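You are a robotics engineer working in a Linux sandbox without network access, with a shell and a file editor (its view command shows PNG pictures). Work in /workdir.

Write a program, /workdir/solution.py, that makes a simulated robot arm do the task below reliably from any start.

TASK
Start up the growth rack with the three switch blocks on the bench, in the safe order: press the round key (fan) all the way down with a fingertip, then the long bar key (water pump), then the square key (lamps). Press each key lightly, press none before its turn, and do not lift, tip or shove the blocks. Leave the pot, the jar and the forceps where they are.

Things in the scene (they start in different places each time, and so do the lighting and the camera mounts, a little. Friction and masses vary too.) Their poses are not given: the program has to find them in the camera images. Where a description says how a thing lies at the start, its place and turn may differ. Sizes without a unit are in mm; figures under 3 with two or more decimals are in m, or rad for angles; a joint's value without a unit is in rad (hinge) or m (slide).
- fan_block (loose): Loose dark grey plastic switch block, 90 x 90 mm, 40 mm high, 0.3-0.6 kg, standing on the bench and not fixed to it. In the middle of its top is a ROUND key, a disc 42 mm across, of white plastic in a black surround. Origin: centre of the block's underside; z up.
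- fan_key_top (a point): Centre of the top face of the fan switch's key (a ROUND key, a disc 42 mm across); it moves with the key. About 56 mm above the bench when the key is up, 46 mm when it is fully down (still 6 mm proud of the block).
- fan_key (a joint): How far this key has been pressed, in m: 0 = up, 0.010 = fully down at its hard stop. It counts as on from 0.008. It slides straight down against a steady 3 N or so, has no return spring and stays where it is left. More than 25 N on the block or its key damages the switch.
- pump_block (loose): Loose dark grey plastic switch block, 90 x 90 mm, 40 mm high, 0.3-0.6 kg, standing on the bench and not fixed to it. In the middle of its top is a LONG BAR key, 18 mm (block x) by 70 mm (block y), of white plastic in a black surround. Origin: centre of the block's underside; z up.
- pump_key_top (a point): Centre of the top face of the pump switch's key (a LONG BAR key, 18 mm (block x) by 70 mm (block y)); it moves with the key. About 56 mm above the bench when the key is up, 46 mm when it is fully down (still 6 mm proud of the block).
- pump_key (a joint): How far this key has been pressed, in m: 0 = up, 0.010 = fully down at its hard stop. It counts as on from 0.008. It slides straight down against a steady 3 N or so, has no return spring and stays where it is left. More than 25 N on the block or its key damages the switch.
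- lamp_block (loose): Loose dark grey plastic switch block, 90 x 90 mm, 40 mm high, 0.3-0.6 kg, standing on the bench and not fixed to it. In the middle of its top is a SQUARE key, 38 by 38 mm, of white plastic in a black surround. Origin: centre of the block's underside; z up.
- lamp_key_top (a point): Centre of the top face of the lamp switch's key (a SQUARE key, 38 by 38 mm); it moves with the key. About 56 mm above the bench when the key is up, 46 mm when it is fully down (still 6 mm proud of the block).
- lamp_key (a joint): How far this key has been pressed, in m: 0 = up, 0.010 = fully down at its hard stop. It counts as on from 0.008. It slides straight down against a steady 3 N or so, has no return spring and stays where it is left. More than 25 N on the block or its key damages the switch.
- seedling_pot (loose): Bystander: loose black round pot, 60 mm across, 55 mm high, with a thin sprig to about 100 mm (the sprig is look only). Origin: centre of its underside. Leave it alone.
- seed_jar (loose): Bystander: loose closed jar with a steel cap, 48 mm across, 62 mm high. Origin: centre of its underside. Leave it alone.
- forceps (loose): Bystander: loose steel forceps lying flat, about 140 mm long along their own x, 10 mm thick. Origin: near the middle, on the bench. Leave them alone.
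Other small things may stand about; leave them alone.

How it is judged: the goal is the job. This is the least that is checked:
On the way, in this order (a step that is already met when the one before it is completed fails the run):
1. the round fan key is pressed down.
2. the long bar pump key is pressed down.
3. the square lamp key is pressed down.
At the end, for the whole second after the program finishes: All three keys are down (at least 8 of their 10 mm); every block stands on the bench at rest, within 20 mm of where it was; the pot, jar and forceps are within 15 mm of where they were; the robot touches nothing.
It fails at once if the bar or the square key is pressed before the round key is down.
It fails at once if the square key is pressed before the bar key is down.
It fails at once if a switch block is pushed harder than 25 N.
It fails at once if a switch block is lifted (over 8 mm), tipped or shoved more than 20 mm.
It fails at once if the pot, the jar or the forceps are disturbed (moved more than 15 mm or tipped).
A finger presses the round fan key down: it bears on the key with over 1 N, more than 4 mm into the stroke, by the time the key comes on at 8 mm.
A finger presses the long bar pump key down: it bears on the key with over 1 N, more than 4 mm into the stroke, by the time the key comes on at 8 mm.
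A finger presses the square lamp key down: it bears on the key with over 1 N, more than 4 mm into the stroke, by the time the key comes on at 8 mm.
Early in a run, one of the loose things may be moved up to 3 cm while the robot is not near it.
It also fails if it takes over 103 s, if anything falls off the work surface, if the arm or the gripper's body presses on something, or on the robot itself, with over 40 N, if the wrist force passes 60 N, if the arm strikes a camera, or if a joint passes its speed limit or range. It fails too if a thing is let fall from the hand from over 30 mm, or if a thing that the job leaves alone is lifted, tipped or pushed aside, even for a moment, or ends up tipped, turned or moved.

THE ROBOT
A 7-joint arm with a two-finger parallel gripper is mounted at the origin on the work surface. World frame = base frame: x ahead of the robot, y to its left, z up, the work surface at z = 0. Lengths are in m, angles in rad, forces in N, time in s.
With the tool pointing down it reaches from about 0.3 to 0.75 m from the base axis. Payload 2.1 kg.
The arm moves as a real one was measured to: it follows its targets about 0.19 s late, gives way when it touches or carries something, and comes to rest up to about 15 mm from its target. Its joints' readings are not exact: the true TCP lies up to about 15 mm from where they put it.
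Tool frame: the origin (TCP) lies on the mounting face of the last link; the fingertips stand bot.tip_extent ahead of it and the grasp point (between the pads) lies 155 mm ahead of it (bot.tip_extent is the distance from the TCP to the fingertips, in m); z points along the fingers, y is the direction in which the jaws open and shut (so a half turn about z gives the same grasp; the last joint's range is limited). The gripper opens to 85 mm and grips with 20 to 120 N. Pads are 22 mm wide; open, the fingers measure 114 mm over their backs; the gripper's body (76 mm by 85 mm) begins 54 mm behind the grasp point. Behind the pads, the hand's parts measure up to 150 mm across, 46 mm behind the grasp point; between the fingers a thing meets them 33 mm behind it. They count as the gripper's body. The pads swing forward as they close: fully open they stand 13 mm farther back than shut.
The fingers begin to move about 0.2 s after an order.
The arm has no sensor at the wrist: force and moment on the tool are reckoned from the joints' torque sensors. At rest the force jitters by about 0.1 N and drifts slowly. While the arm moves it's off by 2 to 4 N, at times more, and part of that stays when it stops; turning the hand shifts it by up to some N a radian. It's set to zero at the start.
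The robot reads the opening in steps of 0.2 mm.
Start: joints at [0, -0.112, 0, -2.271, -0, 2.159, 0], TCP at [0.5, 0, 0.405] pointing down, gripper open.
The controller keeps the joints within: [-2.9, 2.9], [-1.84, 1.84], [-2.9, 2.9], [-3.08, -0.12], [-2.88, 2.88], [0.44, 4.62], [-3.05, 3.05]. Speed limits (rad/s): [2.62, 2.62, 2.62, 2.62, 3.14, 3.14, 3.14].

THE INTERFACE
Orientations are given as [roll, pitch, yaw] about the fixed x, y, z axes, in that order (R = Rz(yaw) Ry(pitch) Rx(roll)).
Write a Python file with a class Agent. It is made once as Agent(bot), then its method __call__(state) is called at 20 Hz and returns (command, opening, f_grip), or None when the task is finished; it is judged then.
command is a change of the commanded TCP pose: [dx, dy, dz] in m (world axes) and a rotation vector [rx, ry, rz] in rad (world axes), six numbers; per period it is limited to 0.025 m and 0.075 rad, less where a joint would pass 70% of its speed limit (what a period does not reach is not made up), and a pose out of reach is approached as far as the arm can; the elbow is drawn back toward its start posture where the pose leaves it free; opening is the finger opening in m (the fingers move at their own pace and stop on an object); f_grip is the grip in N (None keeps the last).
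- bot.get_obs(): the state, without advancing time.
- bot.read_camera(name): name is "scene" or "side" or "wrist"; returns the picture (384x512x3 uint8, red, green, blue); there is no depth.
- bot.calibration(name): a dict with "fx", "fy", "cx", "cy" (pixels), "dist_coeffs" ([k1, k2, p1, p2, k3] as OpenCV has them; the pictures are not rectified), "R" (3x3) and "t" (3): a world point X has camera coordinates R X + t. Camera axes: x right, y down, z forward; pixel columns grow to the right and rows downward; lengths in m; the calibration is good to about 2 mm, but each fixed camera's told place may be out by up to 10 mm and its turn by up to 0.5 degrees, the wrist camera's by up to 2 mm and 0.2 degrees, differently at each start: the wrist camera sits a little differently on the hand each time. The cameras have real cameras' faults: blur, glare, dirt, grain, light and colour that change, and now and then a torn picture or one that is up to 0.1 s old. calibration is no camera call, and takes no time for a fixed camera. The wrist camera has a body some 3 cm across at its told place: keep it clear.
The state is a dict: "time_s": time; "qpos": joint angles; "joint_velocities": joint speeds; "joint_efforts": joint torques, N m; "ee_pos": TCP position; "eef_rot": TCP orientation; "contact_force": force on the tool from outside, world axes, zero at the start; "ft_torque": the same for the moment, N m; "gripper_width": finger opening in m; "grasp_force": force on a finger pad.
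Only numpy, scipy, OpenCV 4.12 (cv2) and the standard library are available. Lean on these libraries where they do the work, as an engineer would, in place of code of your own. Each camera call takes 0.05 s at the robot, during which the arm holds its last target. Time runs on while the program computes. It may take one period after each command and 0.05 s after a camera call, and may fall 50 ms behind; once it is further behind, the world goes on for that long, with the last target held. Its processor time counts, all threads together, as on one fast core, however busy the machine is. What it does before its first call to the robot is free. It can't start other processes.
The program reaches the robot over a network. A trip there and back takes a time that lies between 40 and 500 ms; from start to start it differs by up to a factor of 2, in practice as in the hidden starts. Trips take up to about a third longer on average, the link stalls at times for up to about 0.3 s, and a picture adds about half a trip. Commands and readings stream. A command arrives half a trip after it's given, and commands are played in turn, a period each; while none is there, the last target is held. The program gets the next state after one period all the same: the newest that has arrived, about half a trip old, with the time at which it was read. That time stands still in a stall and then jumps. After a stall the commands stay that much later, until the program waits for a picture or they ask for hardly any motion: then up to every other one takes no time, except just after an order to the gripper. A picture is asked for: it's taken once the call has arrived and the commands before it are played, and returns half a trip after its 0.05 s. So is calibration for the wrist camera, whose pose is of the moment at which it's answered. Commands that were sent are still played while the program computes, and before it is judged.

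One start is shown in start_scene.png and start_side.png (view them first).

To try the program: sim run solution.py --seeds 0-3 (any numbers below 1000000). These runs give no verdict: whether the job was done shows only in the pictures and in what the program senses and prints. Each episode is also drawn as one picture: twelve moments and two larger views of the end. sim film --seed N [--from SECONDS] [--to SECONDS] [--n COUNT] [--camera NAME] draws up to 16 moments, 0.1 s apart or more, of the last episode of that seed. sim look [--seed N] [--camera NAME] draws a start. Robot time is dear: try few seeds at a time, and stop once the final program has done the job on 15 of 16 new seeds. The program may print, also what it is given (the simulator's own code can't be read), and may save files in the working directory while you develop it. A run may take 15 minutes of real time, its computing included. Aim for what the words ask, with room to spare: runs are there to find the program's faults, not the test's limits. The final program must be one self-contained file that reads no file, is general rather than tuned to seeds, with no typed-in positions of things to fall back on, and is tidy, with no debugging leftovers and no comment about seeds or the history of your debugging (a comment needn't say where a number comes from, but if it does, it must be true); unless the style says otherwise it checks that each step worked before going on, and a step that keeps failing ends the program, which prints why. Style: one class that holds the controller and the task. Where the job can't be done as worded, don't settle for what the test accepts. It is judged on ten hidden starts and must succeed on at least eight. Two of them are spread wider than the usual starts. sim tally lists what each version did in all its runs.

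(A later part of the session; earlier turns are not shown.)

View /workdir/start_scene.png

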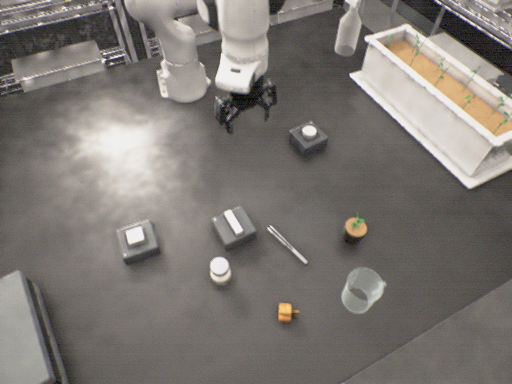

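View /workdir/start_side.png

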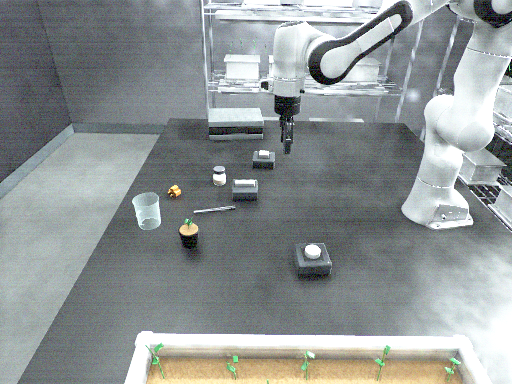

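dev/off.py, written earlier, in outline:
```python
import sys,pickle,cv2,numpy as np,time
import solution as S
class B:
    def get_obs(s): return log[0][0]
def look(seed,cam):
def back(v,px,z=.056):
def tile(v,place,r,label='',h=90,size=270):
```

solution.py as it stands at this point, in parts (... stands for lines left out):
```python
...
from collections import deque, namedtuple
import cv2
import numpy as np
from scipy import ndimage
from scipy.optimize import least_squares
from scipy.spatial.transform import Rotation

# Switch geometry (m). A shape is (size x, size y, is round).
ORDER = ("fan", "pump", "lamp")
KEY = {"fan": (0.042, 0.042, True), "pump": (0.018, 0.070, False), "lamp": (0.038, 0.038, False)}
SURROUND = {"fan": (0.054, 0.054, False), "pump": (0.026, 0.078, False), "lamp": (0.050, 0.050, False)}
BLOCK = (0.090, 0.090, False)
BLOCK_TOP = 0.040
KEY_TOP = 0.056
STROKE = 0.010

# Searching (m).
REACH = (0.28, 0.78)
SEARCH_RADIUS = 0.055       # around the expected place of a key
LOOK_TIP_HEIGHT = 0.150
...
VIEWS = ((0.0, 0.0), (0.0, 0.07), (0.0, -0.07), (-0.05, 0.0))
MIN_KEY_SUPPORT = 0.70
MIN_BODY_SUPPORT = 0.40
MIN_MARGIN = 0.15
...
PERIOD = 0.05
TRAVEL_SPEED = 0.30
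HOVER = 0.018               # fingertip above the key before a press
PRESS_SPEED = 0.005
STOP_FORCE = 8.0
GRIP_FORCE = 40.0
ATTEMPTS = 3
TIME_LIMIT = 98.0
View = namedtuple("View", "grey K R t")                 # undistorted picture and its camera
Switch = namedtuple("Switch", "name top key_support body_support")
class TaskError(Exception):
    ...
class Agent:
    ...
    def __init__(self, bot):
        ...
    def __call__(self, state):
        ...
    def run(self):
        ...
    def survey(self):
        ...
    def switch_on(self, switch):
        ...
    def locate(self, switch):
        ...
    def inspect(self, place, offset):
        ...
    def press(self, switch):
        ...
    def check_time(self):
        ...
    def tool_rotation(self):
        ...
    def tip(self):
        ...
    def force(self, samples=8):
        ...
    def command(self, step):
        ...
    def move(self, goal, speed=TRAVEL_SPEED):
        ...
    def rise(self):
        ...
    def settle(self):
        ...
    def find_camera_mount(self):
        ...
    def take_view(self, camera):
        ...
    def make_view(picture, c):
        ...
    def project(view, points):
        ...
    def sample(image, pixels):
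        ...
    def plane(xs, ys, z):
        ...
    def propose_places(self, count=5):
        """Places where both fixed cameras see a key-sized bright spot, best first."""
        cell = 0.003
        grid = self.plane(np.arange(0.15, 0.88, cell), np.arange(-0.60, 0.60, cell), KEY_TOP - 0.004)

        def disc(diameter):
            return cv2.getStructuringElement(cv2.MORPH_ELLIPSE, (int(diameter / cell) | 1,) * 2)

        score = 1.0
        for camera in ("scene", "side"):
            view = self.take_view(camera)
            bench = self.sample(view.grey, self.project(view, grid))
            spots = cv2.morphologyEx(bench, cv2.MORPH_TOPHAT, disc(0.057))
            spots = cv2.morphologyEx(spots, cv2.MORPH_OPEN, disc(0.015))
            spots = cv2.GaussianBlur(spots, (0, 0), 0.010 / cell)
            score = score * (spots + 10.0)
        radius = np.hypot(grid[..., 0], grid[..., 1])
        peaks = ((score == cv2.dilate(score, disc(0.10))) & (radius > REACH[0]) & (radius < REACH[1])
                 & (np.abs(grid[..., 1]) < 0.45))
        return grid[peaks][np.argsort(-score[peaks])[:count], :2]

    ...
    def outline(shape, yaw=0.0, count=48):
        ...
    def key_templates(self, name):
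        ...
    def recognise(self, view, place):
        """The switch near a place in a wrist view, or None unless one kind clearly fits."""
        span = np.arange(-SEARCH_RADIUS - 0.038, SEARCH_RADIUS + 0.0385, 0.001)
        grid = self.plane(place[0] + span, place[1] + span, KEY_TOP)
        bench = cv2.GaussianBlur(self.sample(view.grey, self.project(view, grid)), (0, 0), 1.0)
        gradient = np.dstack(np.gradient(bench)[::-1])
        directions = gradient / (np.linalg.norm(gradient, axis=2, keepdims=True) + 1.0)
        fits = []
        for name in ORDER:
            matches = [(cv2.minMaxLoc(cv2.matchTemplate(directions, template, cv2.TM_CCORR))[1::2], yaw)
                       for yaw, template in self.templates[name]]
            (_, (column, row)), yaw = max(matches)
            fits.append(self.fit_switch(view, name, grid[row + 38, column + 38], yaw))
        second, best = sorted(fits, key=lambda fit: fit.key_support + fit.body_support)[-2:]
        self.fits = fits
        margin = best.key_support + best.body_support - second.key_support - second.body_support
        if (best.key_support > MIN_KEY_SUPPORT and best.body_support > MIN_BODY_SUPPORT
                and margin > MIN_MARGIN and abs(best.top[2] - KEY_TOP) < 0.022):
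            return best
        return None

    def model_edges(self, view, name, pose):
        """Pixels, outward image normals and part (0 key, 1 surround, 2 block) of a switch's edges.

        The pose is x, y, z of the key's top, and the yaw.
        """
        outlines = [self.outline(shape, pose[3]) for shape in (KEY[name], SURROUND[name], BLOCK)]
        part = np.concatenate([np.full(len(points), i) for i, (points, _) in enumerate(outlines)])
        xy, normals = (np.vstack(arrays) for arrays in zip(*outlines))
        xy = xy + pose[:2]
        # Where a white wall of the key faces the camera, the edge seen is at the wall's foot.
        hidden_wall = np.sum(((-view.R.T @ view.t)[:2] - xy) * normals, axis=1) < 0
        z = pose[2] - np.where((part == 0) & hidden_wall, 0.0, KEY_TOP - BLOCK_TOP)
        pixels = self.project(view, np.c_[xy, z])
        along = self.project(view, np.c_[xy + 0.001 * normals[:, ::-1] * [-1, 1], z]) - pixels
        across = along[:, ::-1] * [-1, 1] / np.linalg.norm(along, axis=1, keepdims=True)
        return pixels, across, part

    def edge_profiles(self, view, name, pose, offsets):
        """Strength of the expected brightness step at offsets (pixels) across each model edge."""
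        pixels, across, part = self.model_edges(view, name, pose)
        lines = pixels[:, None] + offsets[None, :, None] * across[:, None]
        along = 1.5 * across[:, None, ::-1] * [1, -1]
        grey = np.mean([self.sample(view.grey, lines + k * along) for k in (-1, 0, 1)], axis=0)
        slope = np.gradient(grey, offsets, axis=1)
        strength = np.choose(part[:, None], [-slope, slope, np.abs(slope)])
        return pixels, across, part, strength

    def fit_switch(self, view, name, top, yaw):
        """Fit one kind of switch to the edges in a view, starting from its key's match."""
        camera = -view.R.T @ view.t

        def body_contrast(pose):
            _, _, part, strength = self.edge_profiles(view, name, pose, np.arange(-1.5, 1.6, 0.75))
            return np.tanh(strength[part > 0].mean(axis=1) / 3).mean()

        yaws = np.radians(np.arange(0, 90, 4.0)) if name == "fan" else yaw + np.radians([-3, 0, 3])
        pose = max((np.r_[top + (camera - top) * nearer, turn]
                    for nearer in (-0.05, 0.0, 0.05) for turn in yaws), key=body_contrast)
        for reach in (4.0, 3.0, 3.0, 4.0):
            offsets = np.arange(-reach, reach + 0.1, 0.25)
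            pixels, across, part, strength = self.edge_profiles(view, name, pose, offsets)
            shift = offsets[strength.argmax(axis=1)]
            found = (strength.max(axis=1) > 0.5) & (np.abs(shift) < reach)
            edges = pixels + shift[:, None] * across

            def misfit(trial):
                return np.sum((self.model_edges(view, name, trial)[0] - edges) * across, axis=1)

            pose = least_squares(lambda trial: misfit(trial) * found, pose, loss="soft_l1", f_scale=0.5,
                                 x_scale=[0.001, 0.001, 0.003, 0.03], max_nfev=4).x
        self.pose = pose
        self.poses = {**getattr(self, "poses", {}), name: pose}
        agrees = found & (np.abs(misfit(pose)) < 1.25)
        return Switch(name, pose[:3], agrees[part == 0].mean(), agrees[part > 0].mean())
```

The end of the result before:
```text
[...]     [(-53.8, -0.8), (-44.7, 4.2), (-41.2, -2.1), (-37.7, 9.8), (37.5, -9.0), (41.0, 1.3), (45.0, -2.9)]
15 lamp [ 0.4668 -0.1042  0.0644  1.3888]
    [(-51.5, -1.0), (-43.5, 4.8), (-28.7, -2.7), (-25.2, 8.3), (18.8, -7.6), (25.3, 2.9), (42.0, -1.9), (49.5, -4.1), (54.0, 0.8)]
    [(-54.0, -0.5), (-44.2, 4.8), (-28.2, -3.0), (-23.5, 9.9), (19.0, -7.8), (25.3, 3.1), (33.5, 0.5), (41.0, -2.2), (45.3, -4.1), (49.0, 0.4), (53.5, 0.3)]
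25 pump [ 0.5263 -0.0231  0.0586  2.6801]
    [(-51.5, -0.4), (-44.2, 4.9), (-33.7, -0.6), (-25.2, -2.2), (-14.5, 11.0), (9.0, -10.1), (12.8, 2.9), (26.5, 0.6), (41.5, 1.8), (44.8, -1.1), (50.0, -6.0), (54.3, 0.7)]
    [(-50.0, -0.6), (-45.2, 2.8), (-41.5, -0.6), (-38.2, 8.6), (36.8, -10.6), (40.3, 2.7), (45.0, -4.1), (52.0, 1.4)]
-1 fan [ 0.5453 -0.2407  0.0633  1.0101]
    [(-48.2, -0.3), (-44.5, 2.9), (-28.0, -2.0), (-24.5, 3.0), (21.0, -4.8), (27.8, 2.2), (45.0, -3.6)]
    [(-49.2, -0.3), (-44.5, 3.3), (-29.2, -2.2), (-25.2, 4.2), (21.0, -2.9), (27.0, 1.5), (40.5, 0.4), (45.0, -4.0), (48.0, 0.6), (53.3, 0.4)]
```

```bash
cd /workdir; python3 - <<'E'
s=open('solution.py').read()
def rep(a,b):
    global s
    assert s.count(a)==1,a
    s=s.replace(a,b)
rep('''{"fan": (0.054, 0.054, False), "pump": (0.026, 0.078, False), "lamp": (0.050, 0.050, False)}''','''{"fan": (0.055, 0.055, False), "pump": (0.027, 0.080, False), "lamp": (0.0515, 0.0515, False)}''')
rep('''        directions = gradient / (np.linalg.norm(gradient, axis=2, keepdims=True) + 1.0)
''','''        directions = gradient / (np.linalg.norm(gradient, axis=2, keepdims=True) + 0.5)
        # A key is the brightest thing on its block: discount the edges of anything dimmer.
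        solid = ndimage.grey_opening(bench, 9)
        dimmer = ndimage.maximum_filter(solid, 71) - ndimage.maximum_filter(solid, 9)
        directions *= np.exp(-dimmer / 40)[..., None]
''')
rep('''        The pose is x, y, z of the key's top, and the yaw.
''','''        The pose is x, y, z of the key's top, the yaw, and how far (pixels) the white key blooms.
''')
rep('''        return pixels, across, part

''','''        return pixels + pose[4] * across * (part == 0)[:, None], across, part

''')
rep("* nearer, turn]","* nearer, turn, 0.5]")
rep('''            pose = least_squares(lambda trial: misfit(trial) * found, pose, loss="soft_l1", f_scale=0.5,
                                 x_scale=[0.001, 0.001, 0.003, 0.03], max_nfev=4).x''','''            pose = least_squares(lambda trial: np.r_[misfit(trial) * found, 2 * trial[4]], pose, max_nfev=5,
                                 loss="soft_l1", f_scale=0.5, x_scale=[0.001, 0.001, 0.003, 0.03, 1]).x''')
open('solution.py','w').write(s)
E
python3 dev/off.py; cat > dev/off2.py <<'E'
from off import *
T=[]
class B2(B):
    def read_camera(s,n): return look(s.seed,s.cam)
    def calibration(s,n): return CAL[s.cam]
b=A.bot=B2()
for cam in('scene','side'):
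  T=[]
  for seed in range(30):
    b.seed=seed;b.cam=cam;P=A.propose_places();v=A.take_view(cam);im=look(seed,cam)[...,::-1].copy()
    for i,p in enumerate(P):
        c=tuple(A.project(v,np.r_[p,.052]).astype(int).tolist());cv2.circle(im,c,14,(0,0,255),1);cv2.putText(im,str(i),(c[0]+12,c[1]-8),0,.6,(0,255,255),2)
    T.append(im[80:330,70:410] if cam=='scene' else im[100:320,130:470])
  sheet(T,6,f'/workdir/dev/{cam}.png')
E
cd dev; python3 off2.py
```

View /workdir/dev/m0.png

View /workdir/dev/scene.png

View /workdir/dev/side.png

```text
0.20759148999999866
```

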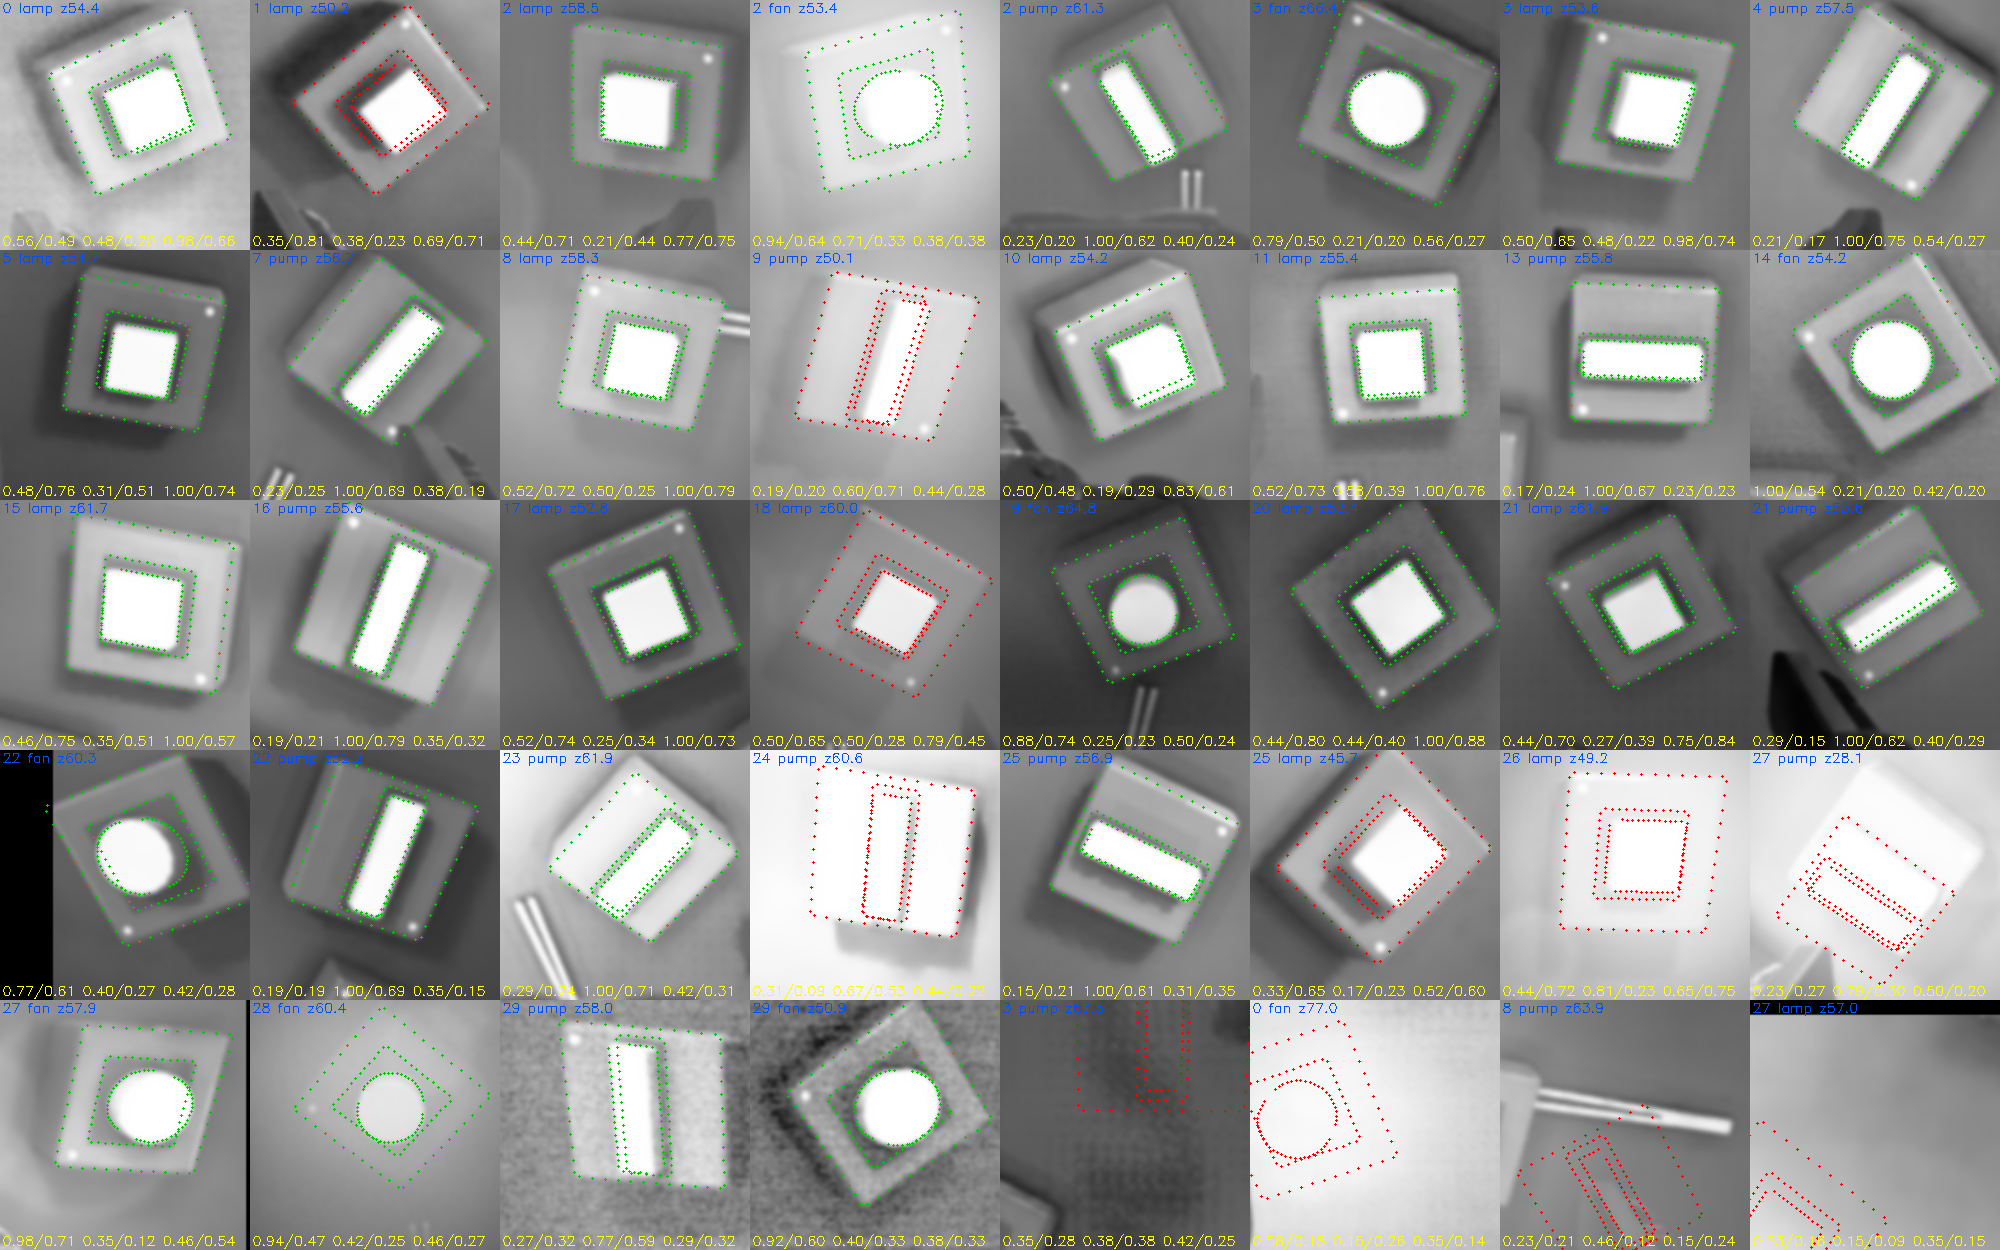

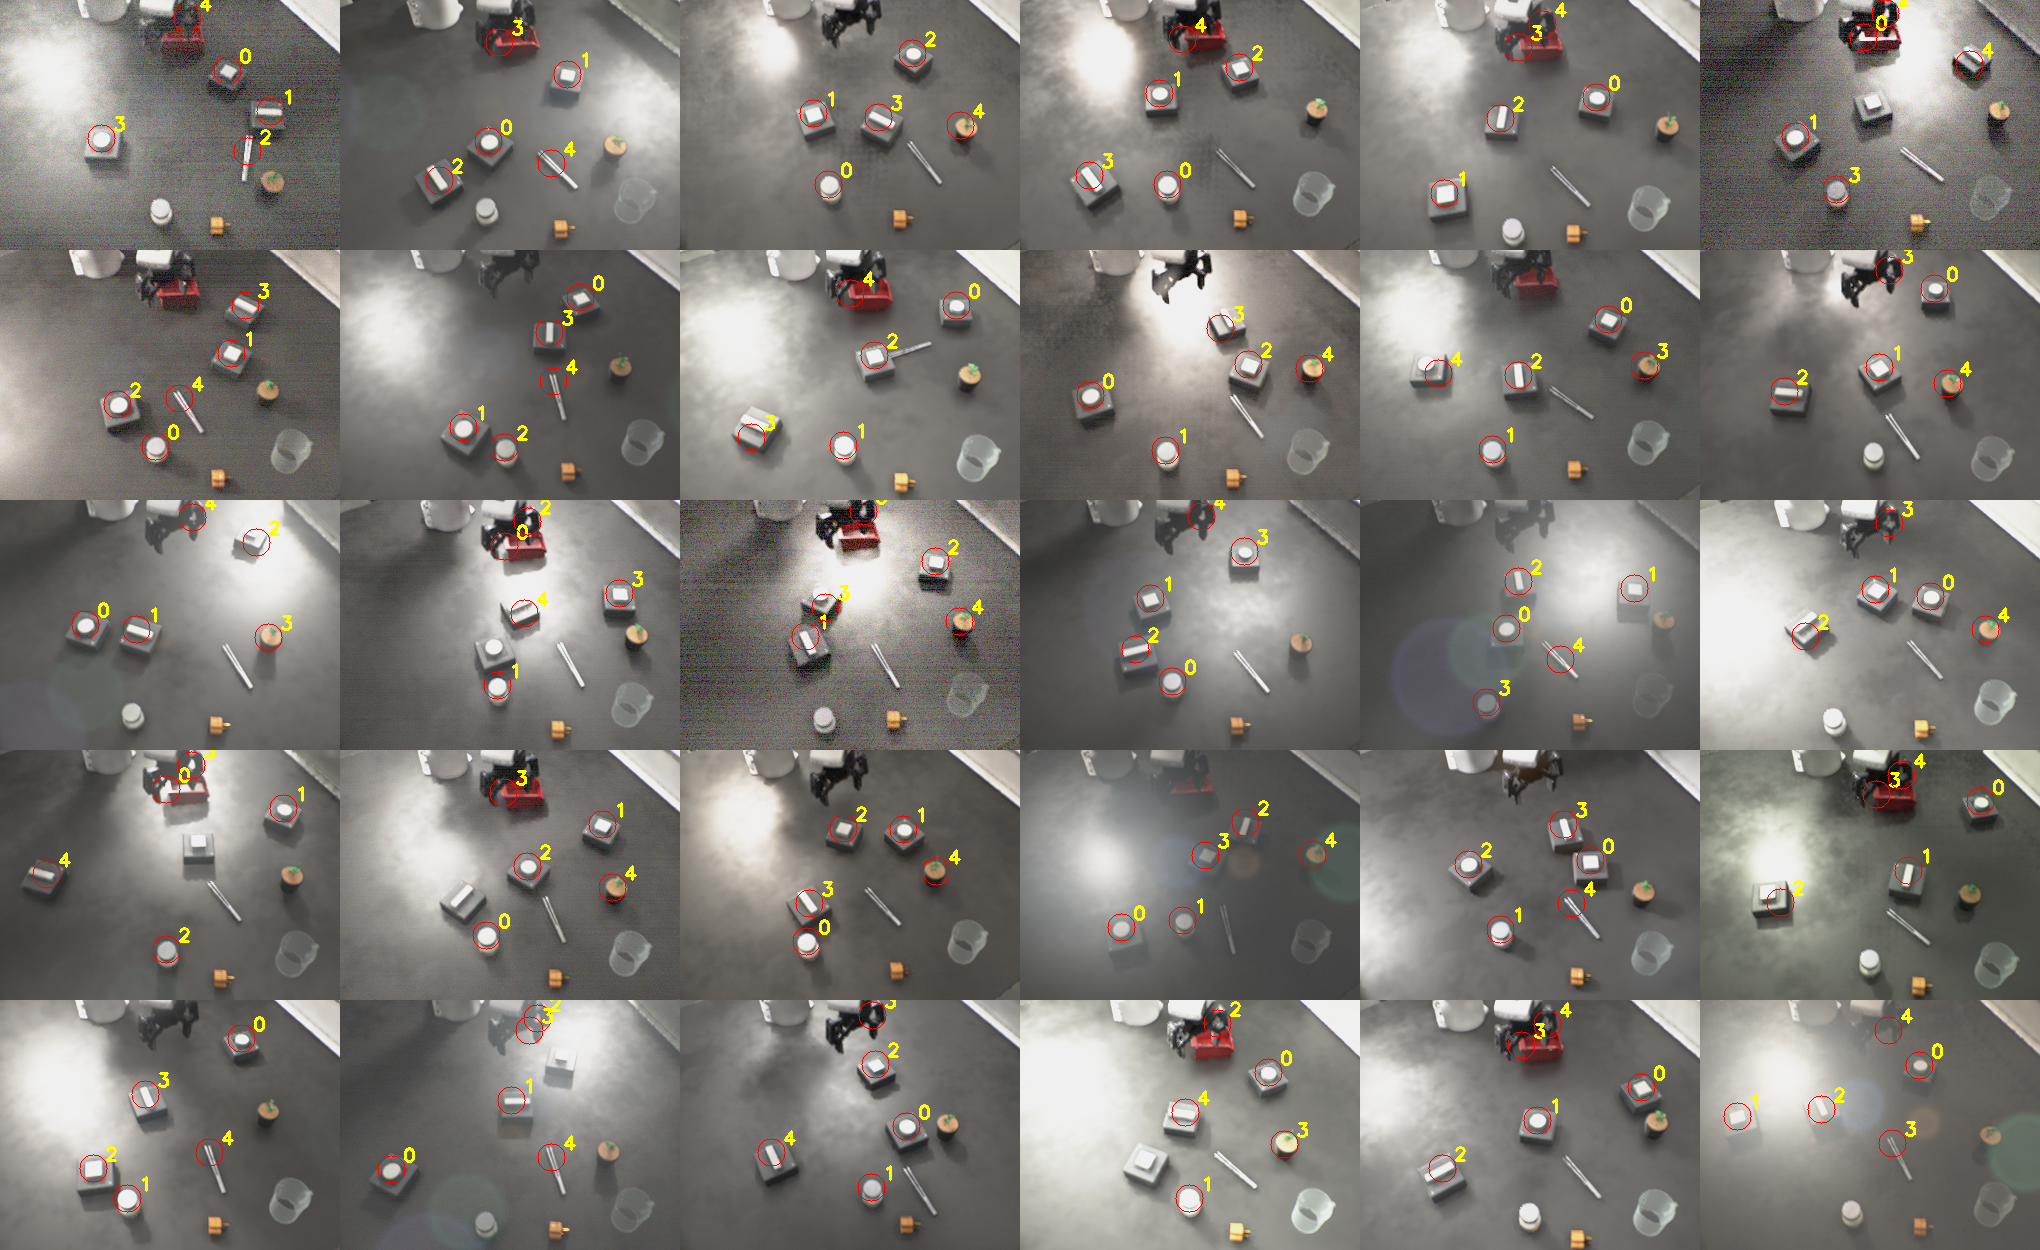

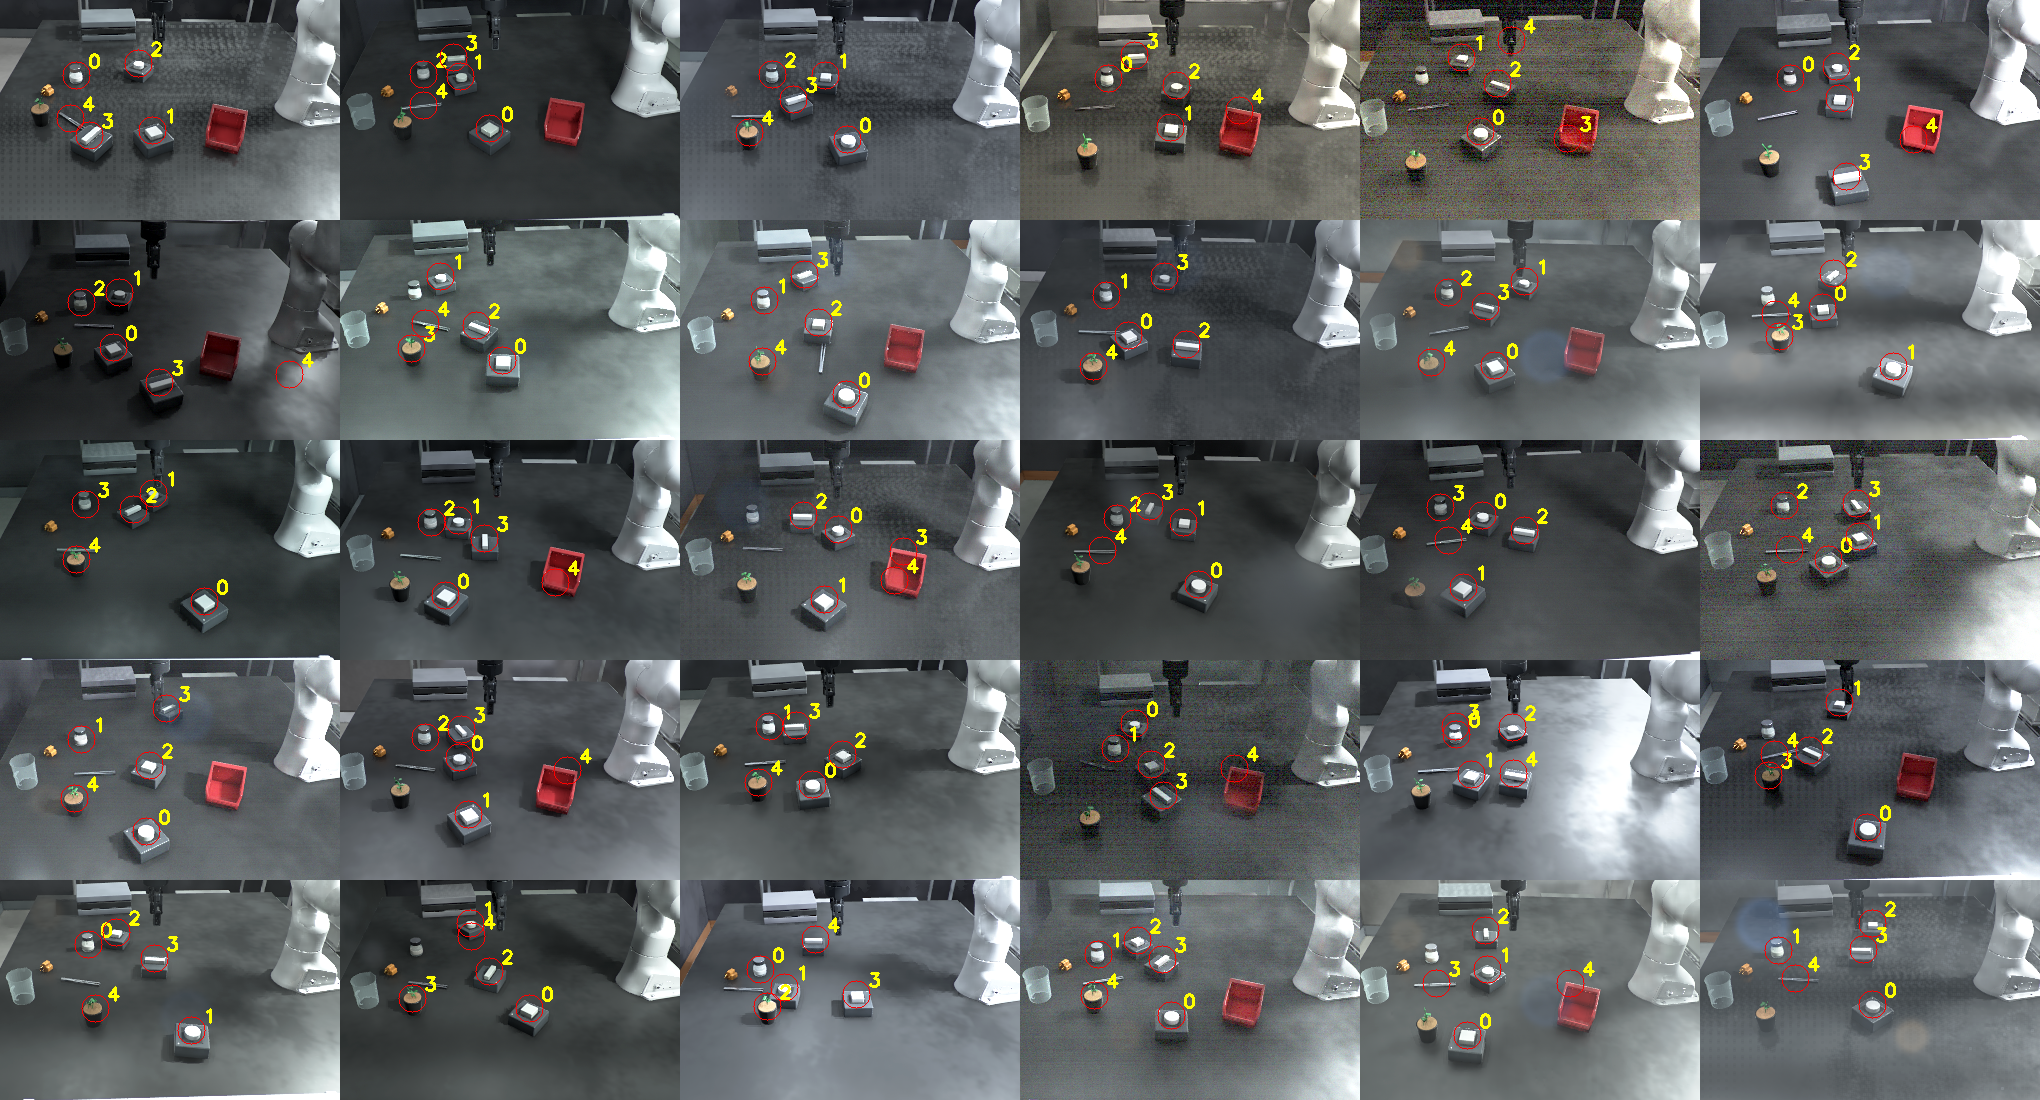

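```bash
cd /workdir; python3 - <<'E'
s=open('solution.py').read()
def rep(a,b):
    global s
    assert s.count(a)==1,a
    s=s.replace(a,b)
rep("disc(0.10)","disc(0.06)")
rep("def model_edges(self, view, name, pose):","def model_edges(self, view, name, pose, lit_wall=True):")
rep('''the white key blooms.
''','''the white key blooms.
        Where a lit wall of the key faces the camera, the edge seen is at the wall's foot.
''')
rep('''        # Where a white wall of the key faces the camera, the edge seen is at the wall's foot.
        hidden_wall = np.sum(((-view.R.T @ view.t)[:2] - xy) * normals, axis=1) < 0
        z = pose[2] - np.where((part == 0) & hidden_wall, 0.0, KEY_TOP - BLOCK_TOP)
''','''        facing = np.sum(((-view.R.T @ view.t)[:2] - xy) * normals, axis=1) > 0
        z = pose[2] - (KEY_TOP - BLOCK_TOP) * ((part > 0) | (facing & lit_wall))
''')
rep("def edge_profiles(self, view, name, pose, offsets):","def edge_profiles(self, view, name, pose, offsets, lit_wall=True):")
rep("part = self.model_edges(view, name, pose)","part = self.model_edges(view, name, pose, lit_wall)")
rep('''            pixels, across, part, strength = self.edge_profiles(view, name, pose, offsets)
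''','''            foot, brim = (self.edge_profiles(view, name, pose, offsets / 2, lit)[3] for lit in (True, False))
            lit_wall = foot.max(axis=1) > brim.max(axis=1)
            pixels, across, part, strength = self.edge_profiles(view, name, pose, offsets, lit_wall)
''')
rep("self.model_edges(view, name, trial)[0]","self.model_edges(view, name, trial, lit_wall)[0]")
open('solution.py','w').write(s)
E
python3 dev/off.py
cat > dev/tail.py <<'E'

import pickle,os,time
_Base=Agent
class Agent(_Base):
    def __init__(s,bot):
        s.log=[];s.views=[];s.fixed=[];s.marks=[]
        super().__init__(bot)
    def __call__(s,st):
        r=super().__call__(st); s.log.append((st,s.target.copy()))
        if r is None:
            n=len([f for f in os.listdir('/workdir/dev/logs')]); fn='/workdir/dev/logs/%03d_%d.pkl'%(n,int(abs(s.views[0][1][0])*1e6))
            pickle.dump(dict(log=s.log,views=s.views,fixed=s.fixed,marks=s.marks),open(fn,'wb'));print(fn)
        return r
    def take_view(s,c):
        v=super().take_view(c)
        if c!='wrist': s.fixed.append(tuple(v))
        return v
    def recognise(s,v,p):
        r=super().recognise(v,p); s.views.append((tuple(v),p,s.state['time_s']))
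        print('t%.1f'%s.state['time_s'],np.round(p,3),r and (r.name,np.round(r.top,4),round(float(r.key_support),2),round(float(r.body_support),2)))
        return r
    def press(s,sw):
        a=len(s.log); r=yield from super().press(sw); s.marks.append((sw.name,sw.top,a,len(s.log))); return r
E
cat > dev/plot.py <<'E'
import sys,pickle,glob,numpy as np,cv2
from scipy.spatial.transform import Rotation as Ro
rows=[]
for fn in sorted(glob.glob('/workdir/dev/logs/*.pkl'))[-int(sys.argv[1]):]:
    D=pickle.load(open(fn,'rb'));row=[]
    for name,top,a,b in D['marks'][:3]:
        L=D['log'][a:b+25];t=np.array([s['time_s'] for s,_ in L]);t-=t[0]
        tip=np.array([s['ee_pos']+Ro.from_euler('xyz',s['eef_rot']).as_matrix()[:,2]*.1734 for s,_ in L])-top
        tg=np.array([c for _,c in L])-top;F=np.array([s['contact_force'] for s,_ in L])
        im=np.full((400,660,3),255,np.uint8)
        for y in range(-25,30,5): cv2.line(im,(0,220-y*7),(660,220-y*7),(200,200,200) if y else (0,0,0),1);cv2.putText(im,str(y),(0,220-y*7),0,.35,(0,0,0))
        for x in range(0,17): cv2.line(im,(x*40,0),(x*40,400),(230,230,230),1)
        for y,c in((tip[:,2]*1e3,(255,0,0)),(tg[:,2]*1e3,(255,200,0)),(F[:,2],(0,0,255)),(tip[:,0]*1e3,(0,160,0)),(tip[:,1]*1e3,(200,0,200))):
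            cv2.polylines(im,[np.c_[t*40,220-y*7].astype(np.int32)],False,c,1,cv2.LINE_AA)
        cv2.putText(im,fn[-14:]+' '+name+str(np.round(top,3)),(200,14),0,.5,(0,0,0));row.append(im)
    row+= [np.zeros((400,660,3),np.uint8)]*(3-len(row));rows.append(np.hstack(row))
cv2.imwrite('/workdir/dev/p.png',np.vstack(rows))
E
mkdir -p dev/logs; cat solution.py dev/tail.py > dev/logged.py; sim run dev/logged.py --seeds 0-1; python3 dev/plot.py 2
```

View /workdir/dev/p.png

View /workdir/dev/m0.png

```text
0.24138552900000043
seed 0: ran (67.52 s, 1.44 s of it while the program computed)
  peaks (forces smoothed over 0.04 s; joint_speed as a share of its limit): {'wrist_N': 9.23, 'joint_speed': 0.51}
  printed:
    t4.4 [0.498 0.195] ('lamp', array([0.5203, 0.185 , 0.0584]), 0.81, 0.88)
    t7.8 [0.684 0.216] ('pump', array([0.6987, 0.1964, 0.0598]), 0.77, 0.82)
    t12.4 [ 0.531 -0.225] ('fan', array([ 0.5453, -0.2413,  0.0605]), 1.0, 0.6)
    t14.8 [ 0.545 -0.241] ('fan', array([ 0.5451, -0.2417,  0.0592]), 1.0, 0.53)
    fan key: 8.1 N at a depth of 7.7 mm
    t34.4 [0.699 0.196] ('pump', array([0.6987, 0.1969, 0.0586]), 1.0, 0.9)
    pump key: 8.1 N at a depth of 5.8 mm
    t51.3 [0.52  0.185] ('lamp', array([0.5203, 0.1851, 0.0581]), 0.85, 0.95)
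    lamp key: 8.1 N at a depth of 6.9 mm
    All three keys are down.
    /workdir/dev/logs/001_498000.pkl
seed 1: ran (62.45 s, 1.46 s of it while the program computed)
  peaks (forces smoothed over 0.04 s; joint_speed as a share of its limit): {'wrist_N': 8.13, 'joint_speed': 0.37}
  printed:
    t4.6 [ 0.597 -0.117] ('fan', array([ 0.6067, -0.1272,  0.0502]), 1.0, 0.49)
    t8.4 [0.519 0.192] ('lamp', array([0.5302, 0.186 , 0.0515]), 1.0, 0.64)
    t12.9 [ 0.627 -0.27 ] ('pump', array([ 0.6249, -0.2849,  0.0498]), 0.9, 0.57)
    t15.8 [ 0.607 -0.127] ('fan', array([ 0.6056, -0.1272,  0.0488]), 1.0, 0.51)
    fan key: 8.2 N at a depth of -2.9 mm
    t31.1 [ 0.625 -0.285] ('pump', array([ 0.6248, -0.2846,  0.0488]), 0.9, 0.71)
    pump key: 8.1 N at a depth of -3.5 mm
    t47.4 [0.53  0.186] ('lamp', array([0.5305, 0.1861, 0.0514]), 1.0, 0.55)
    lamp key: 8.0 N at a depth of 0.1 mm
    All three keys are down.
    /workdir/dev/logs/000_597000.pkl
seed 0 drawn, picture: /workdir/pics/film_3_0.png
seed 1 drawn, picture: /workdir/pics/film_3_1.png
2 run
```

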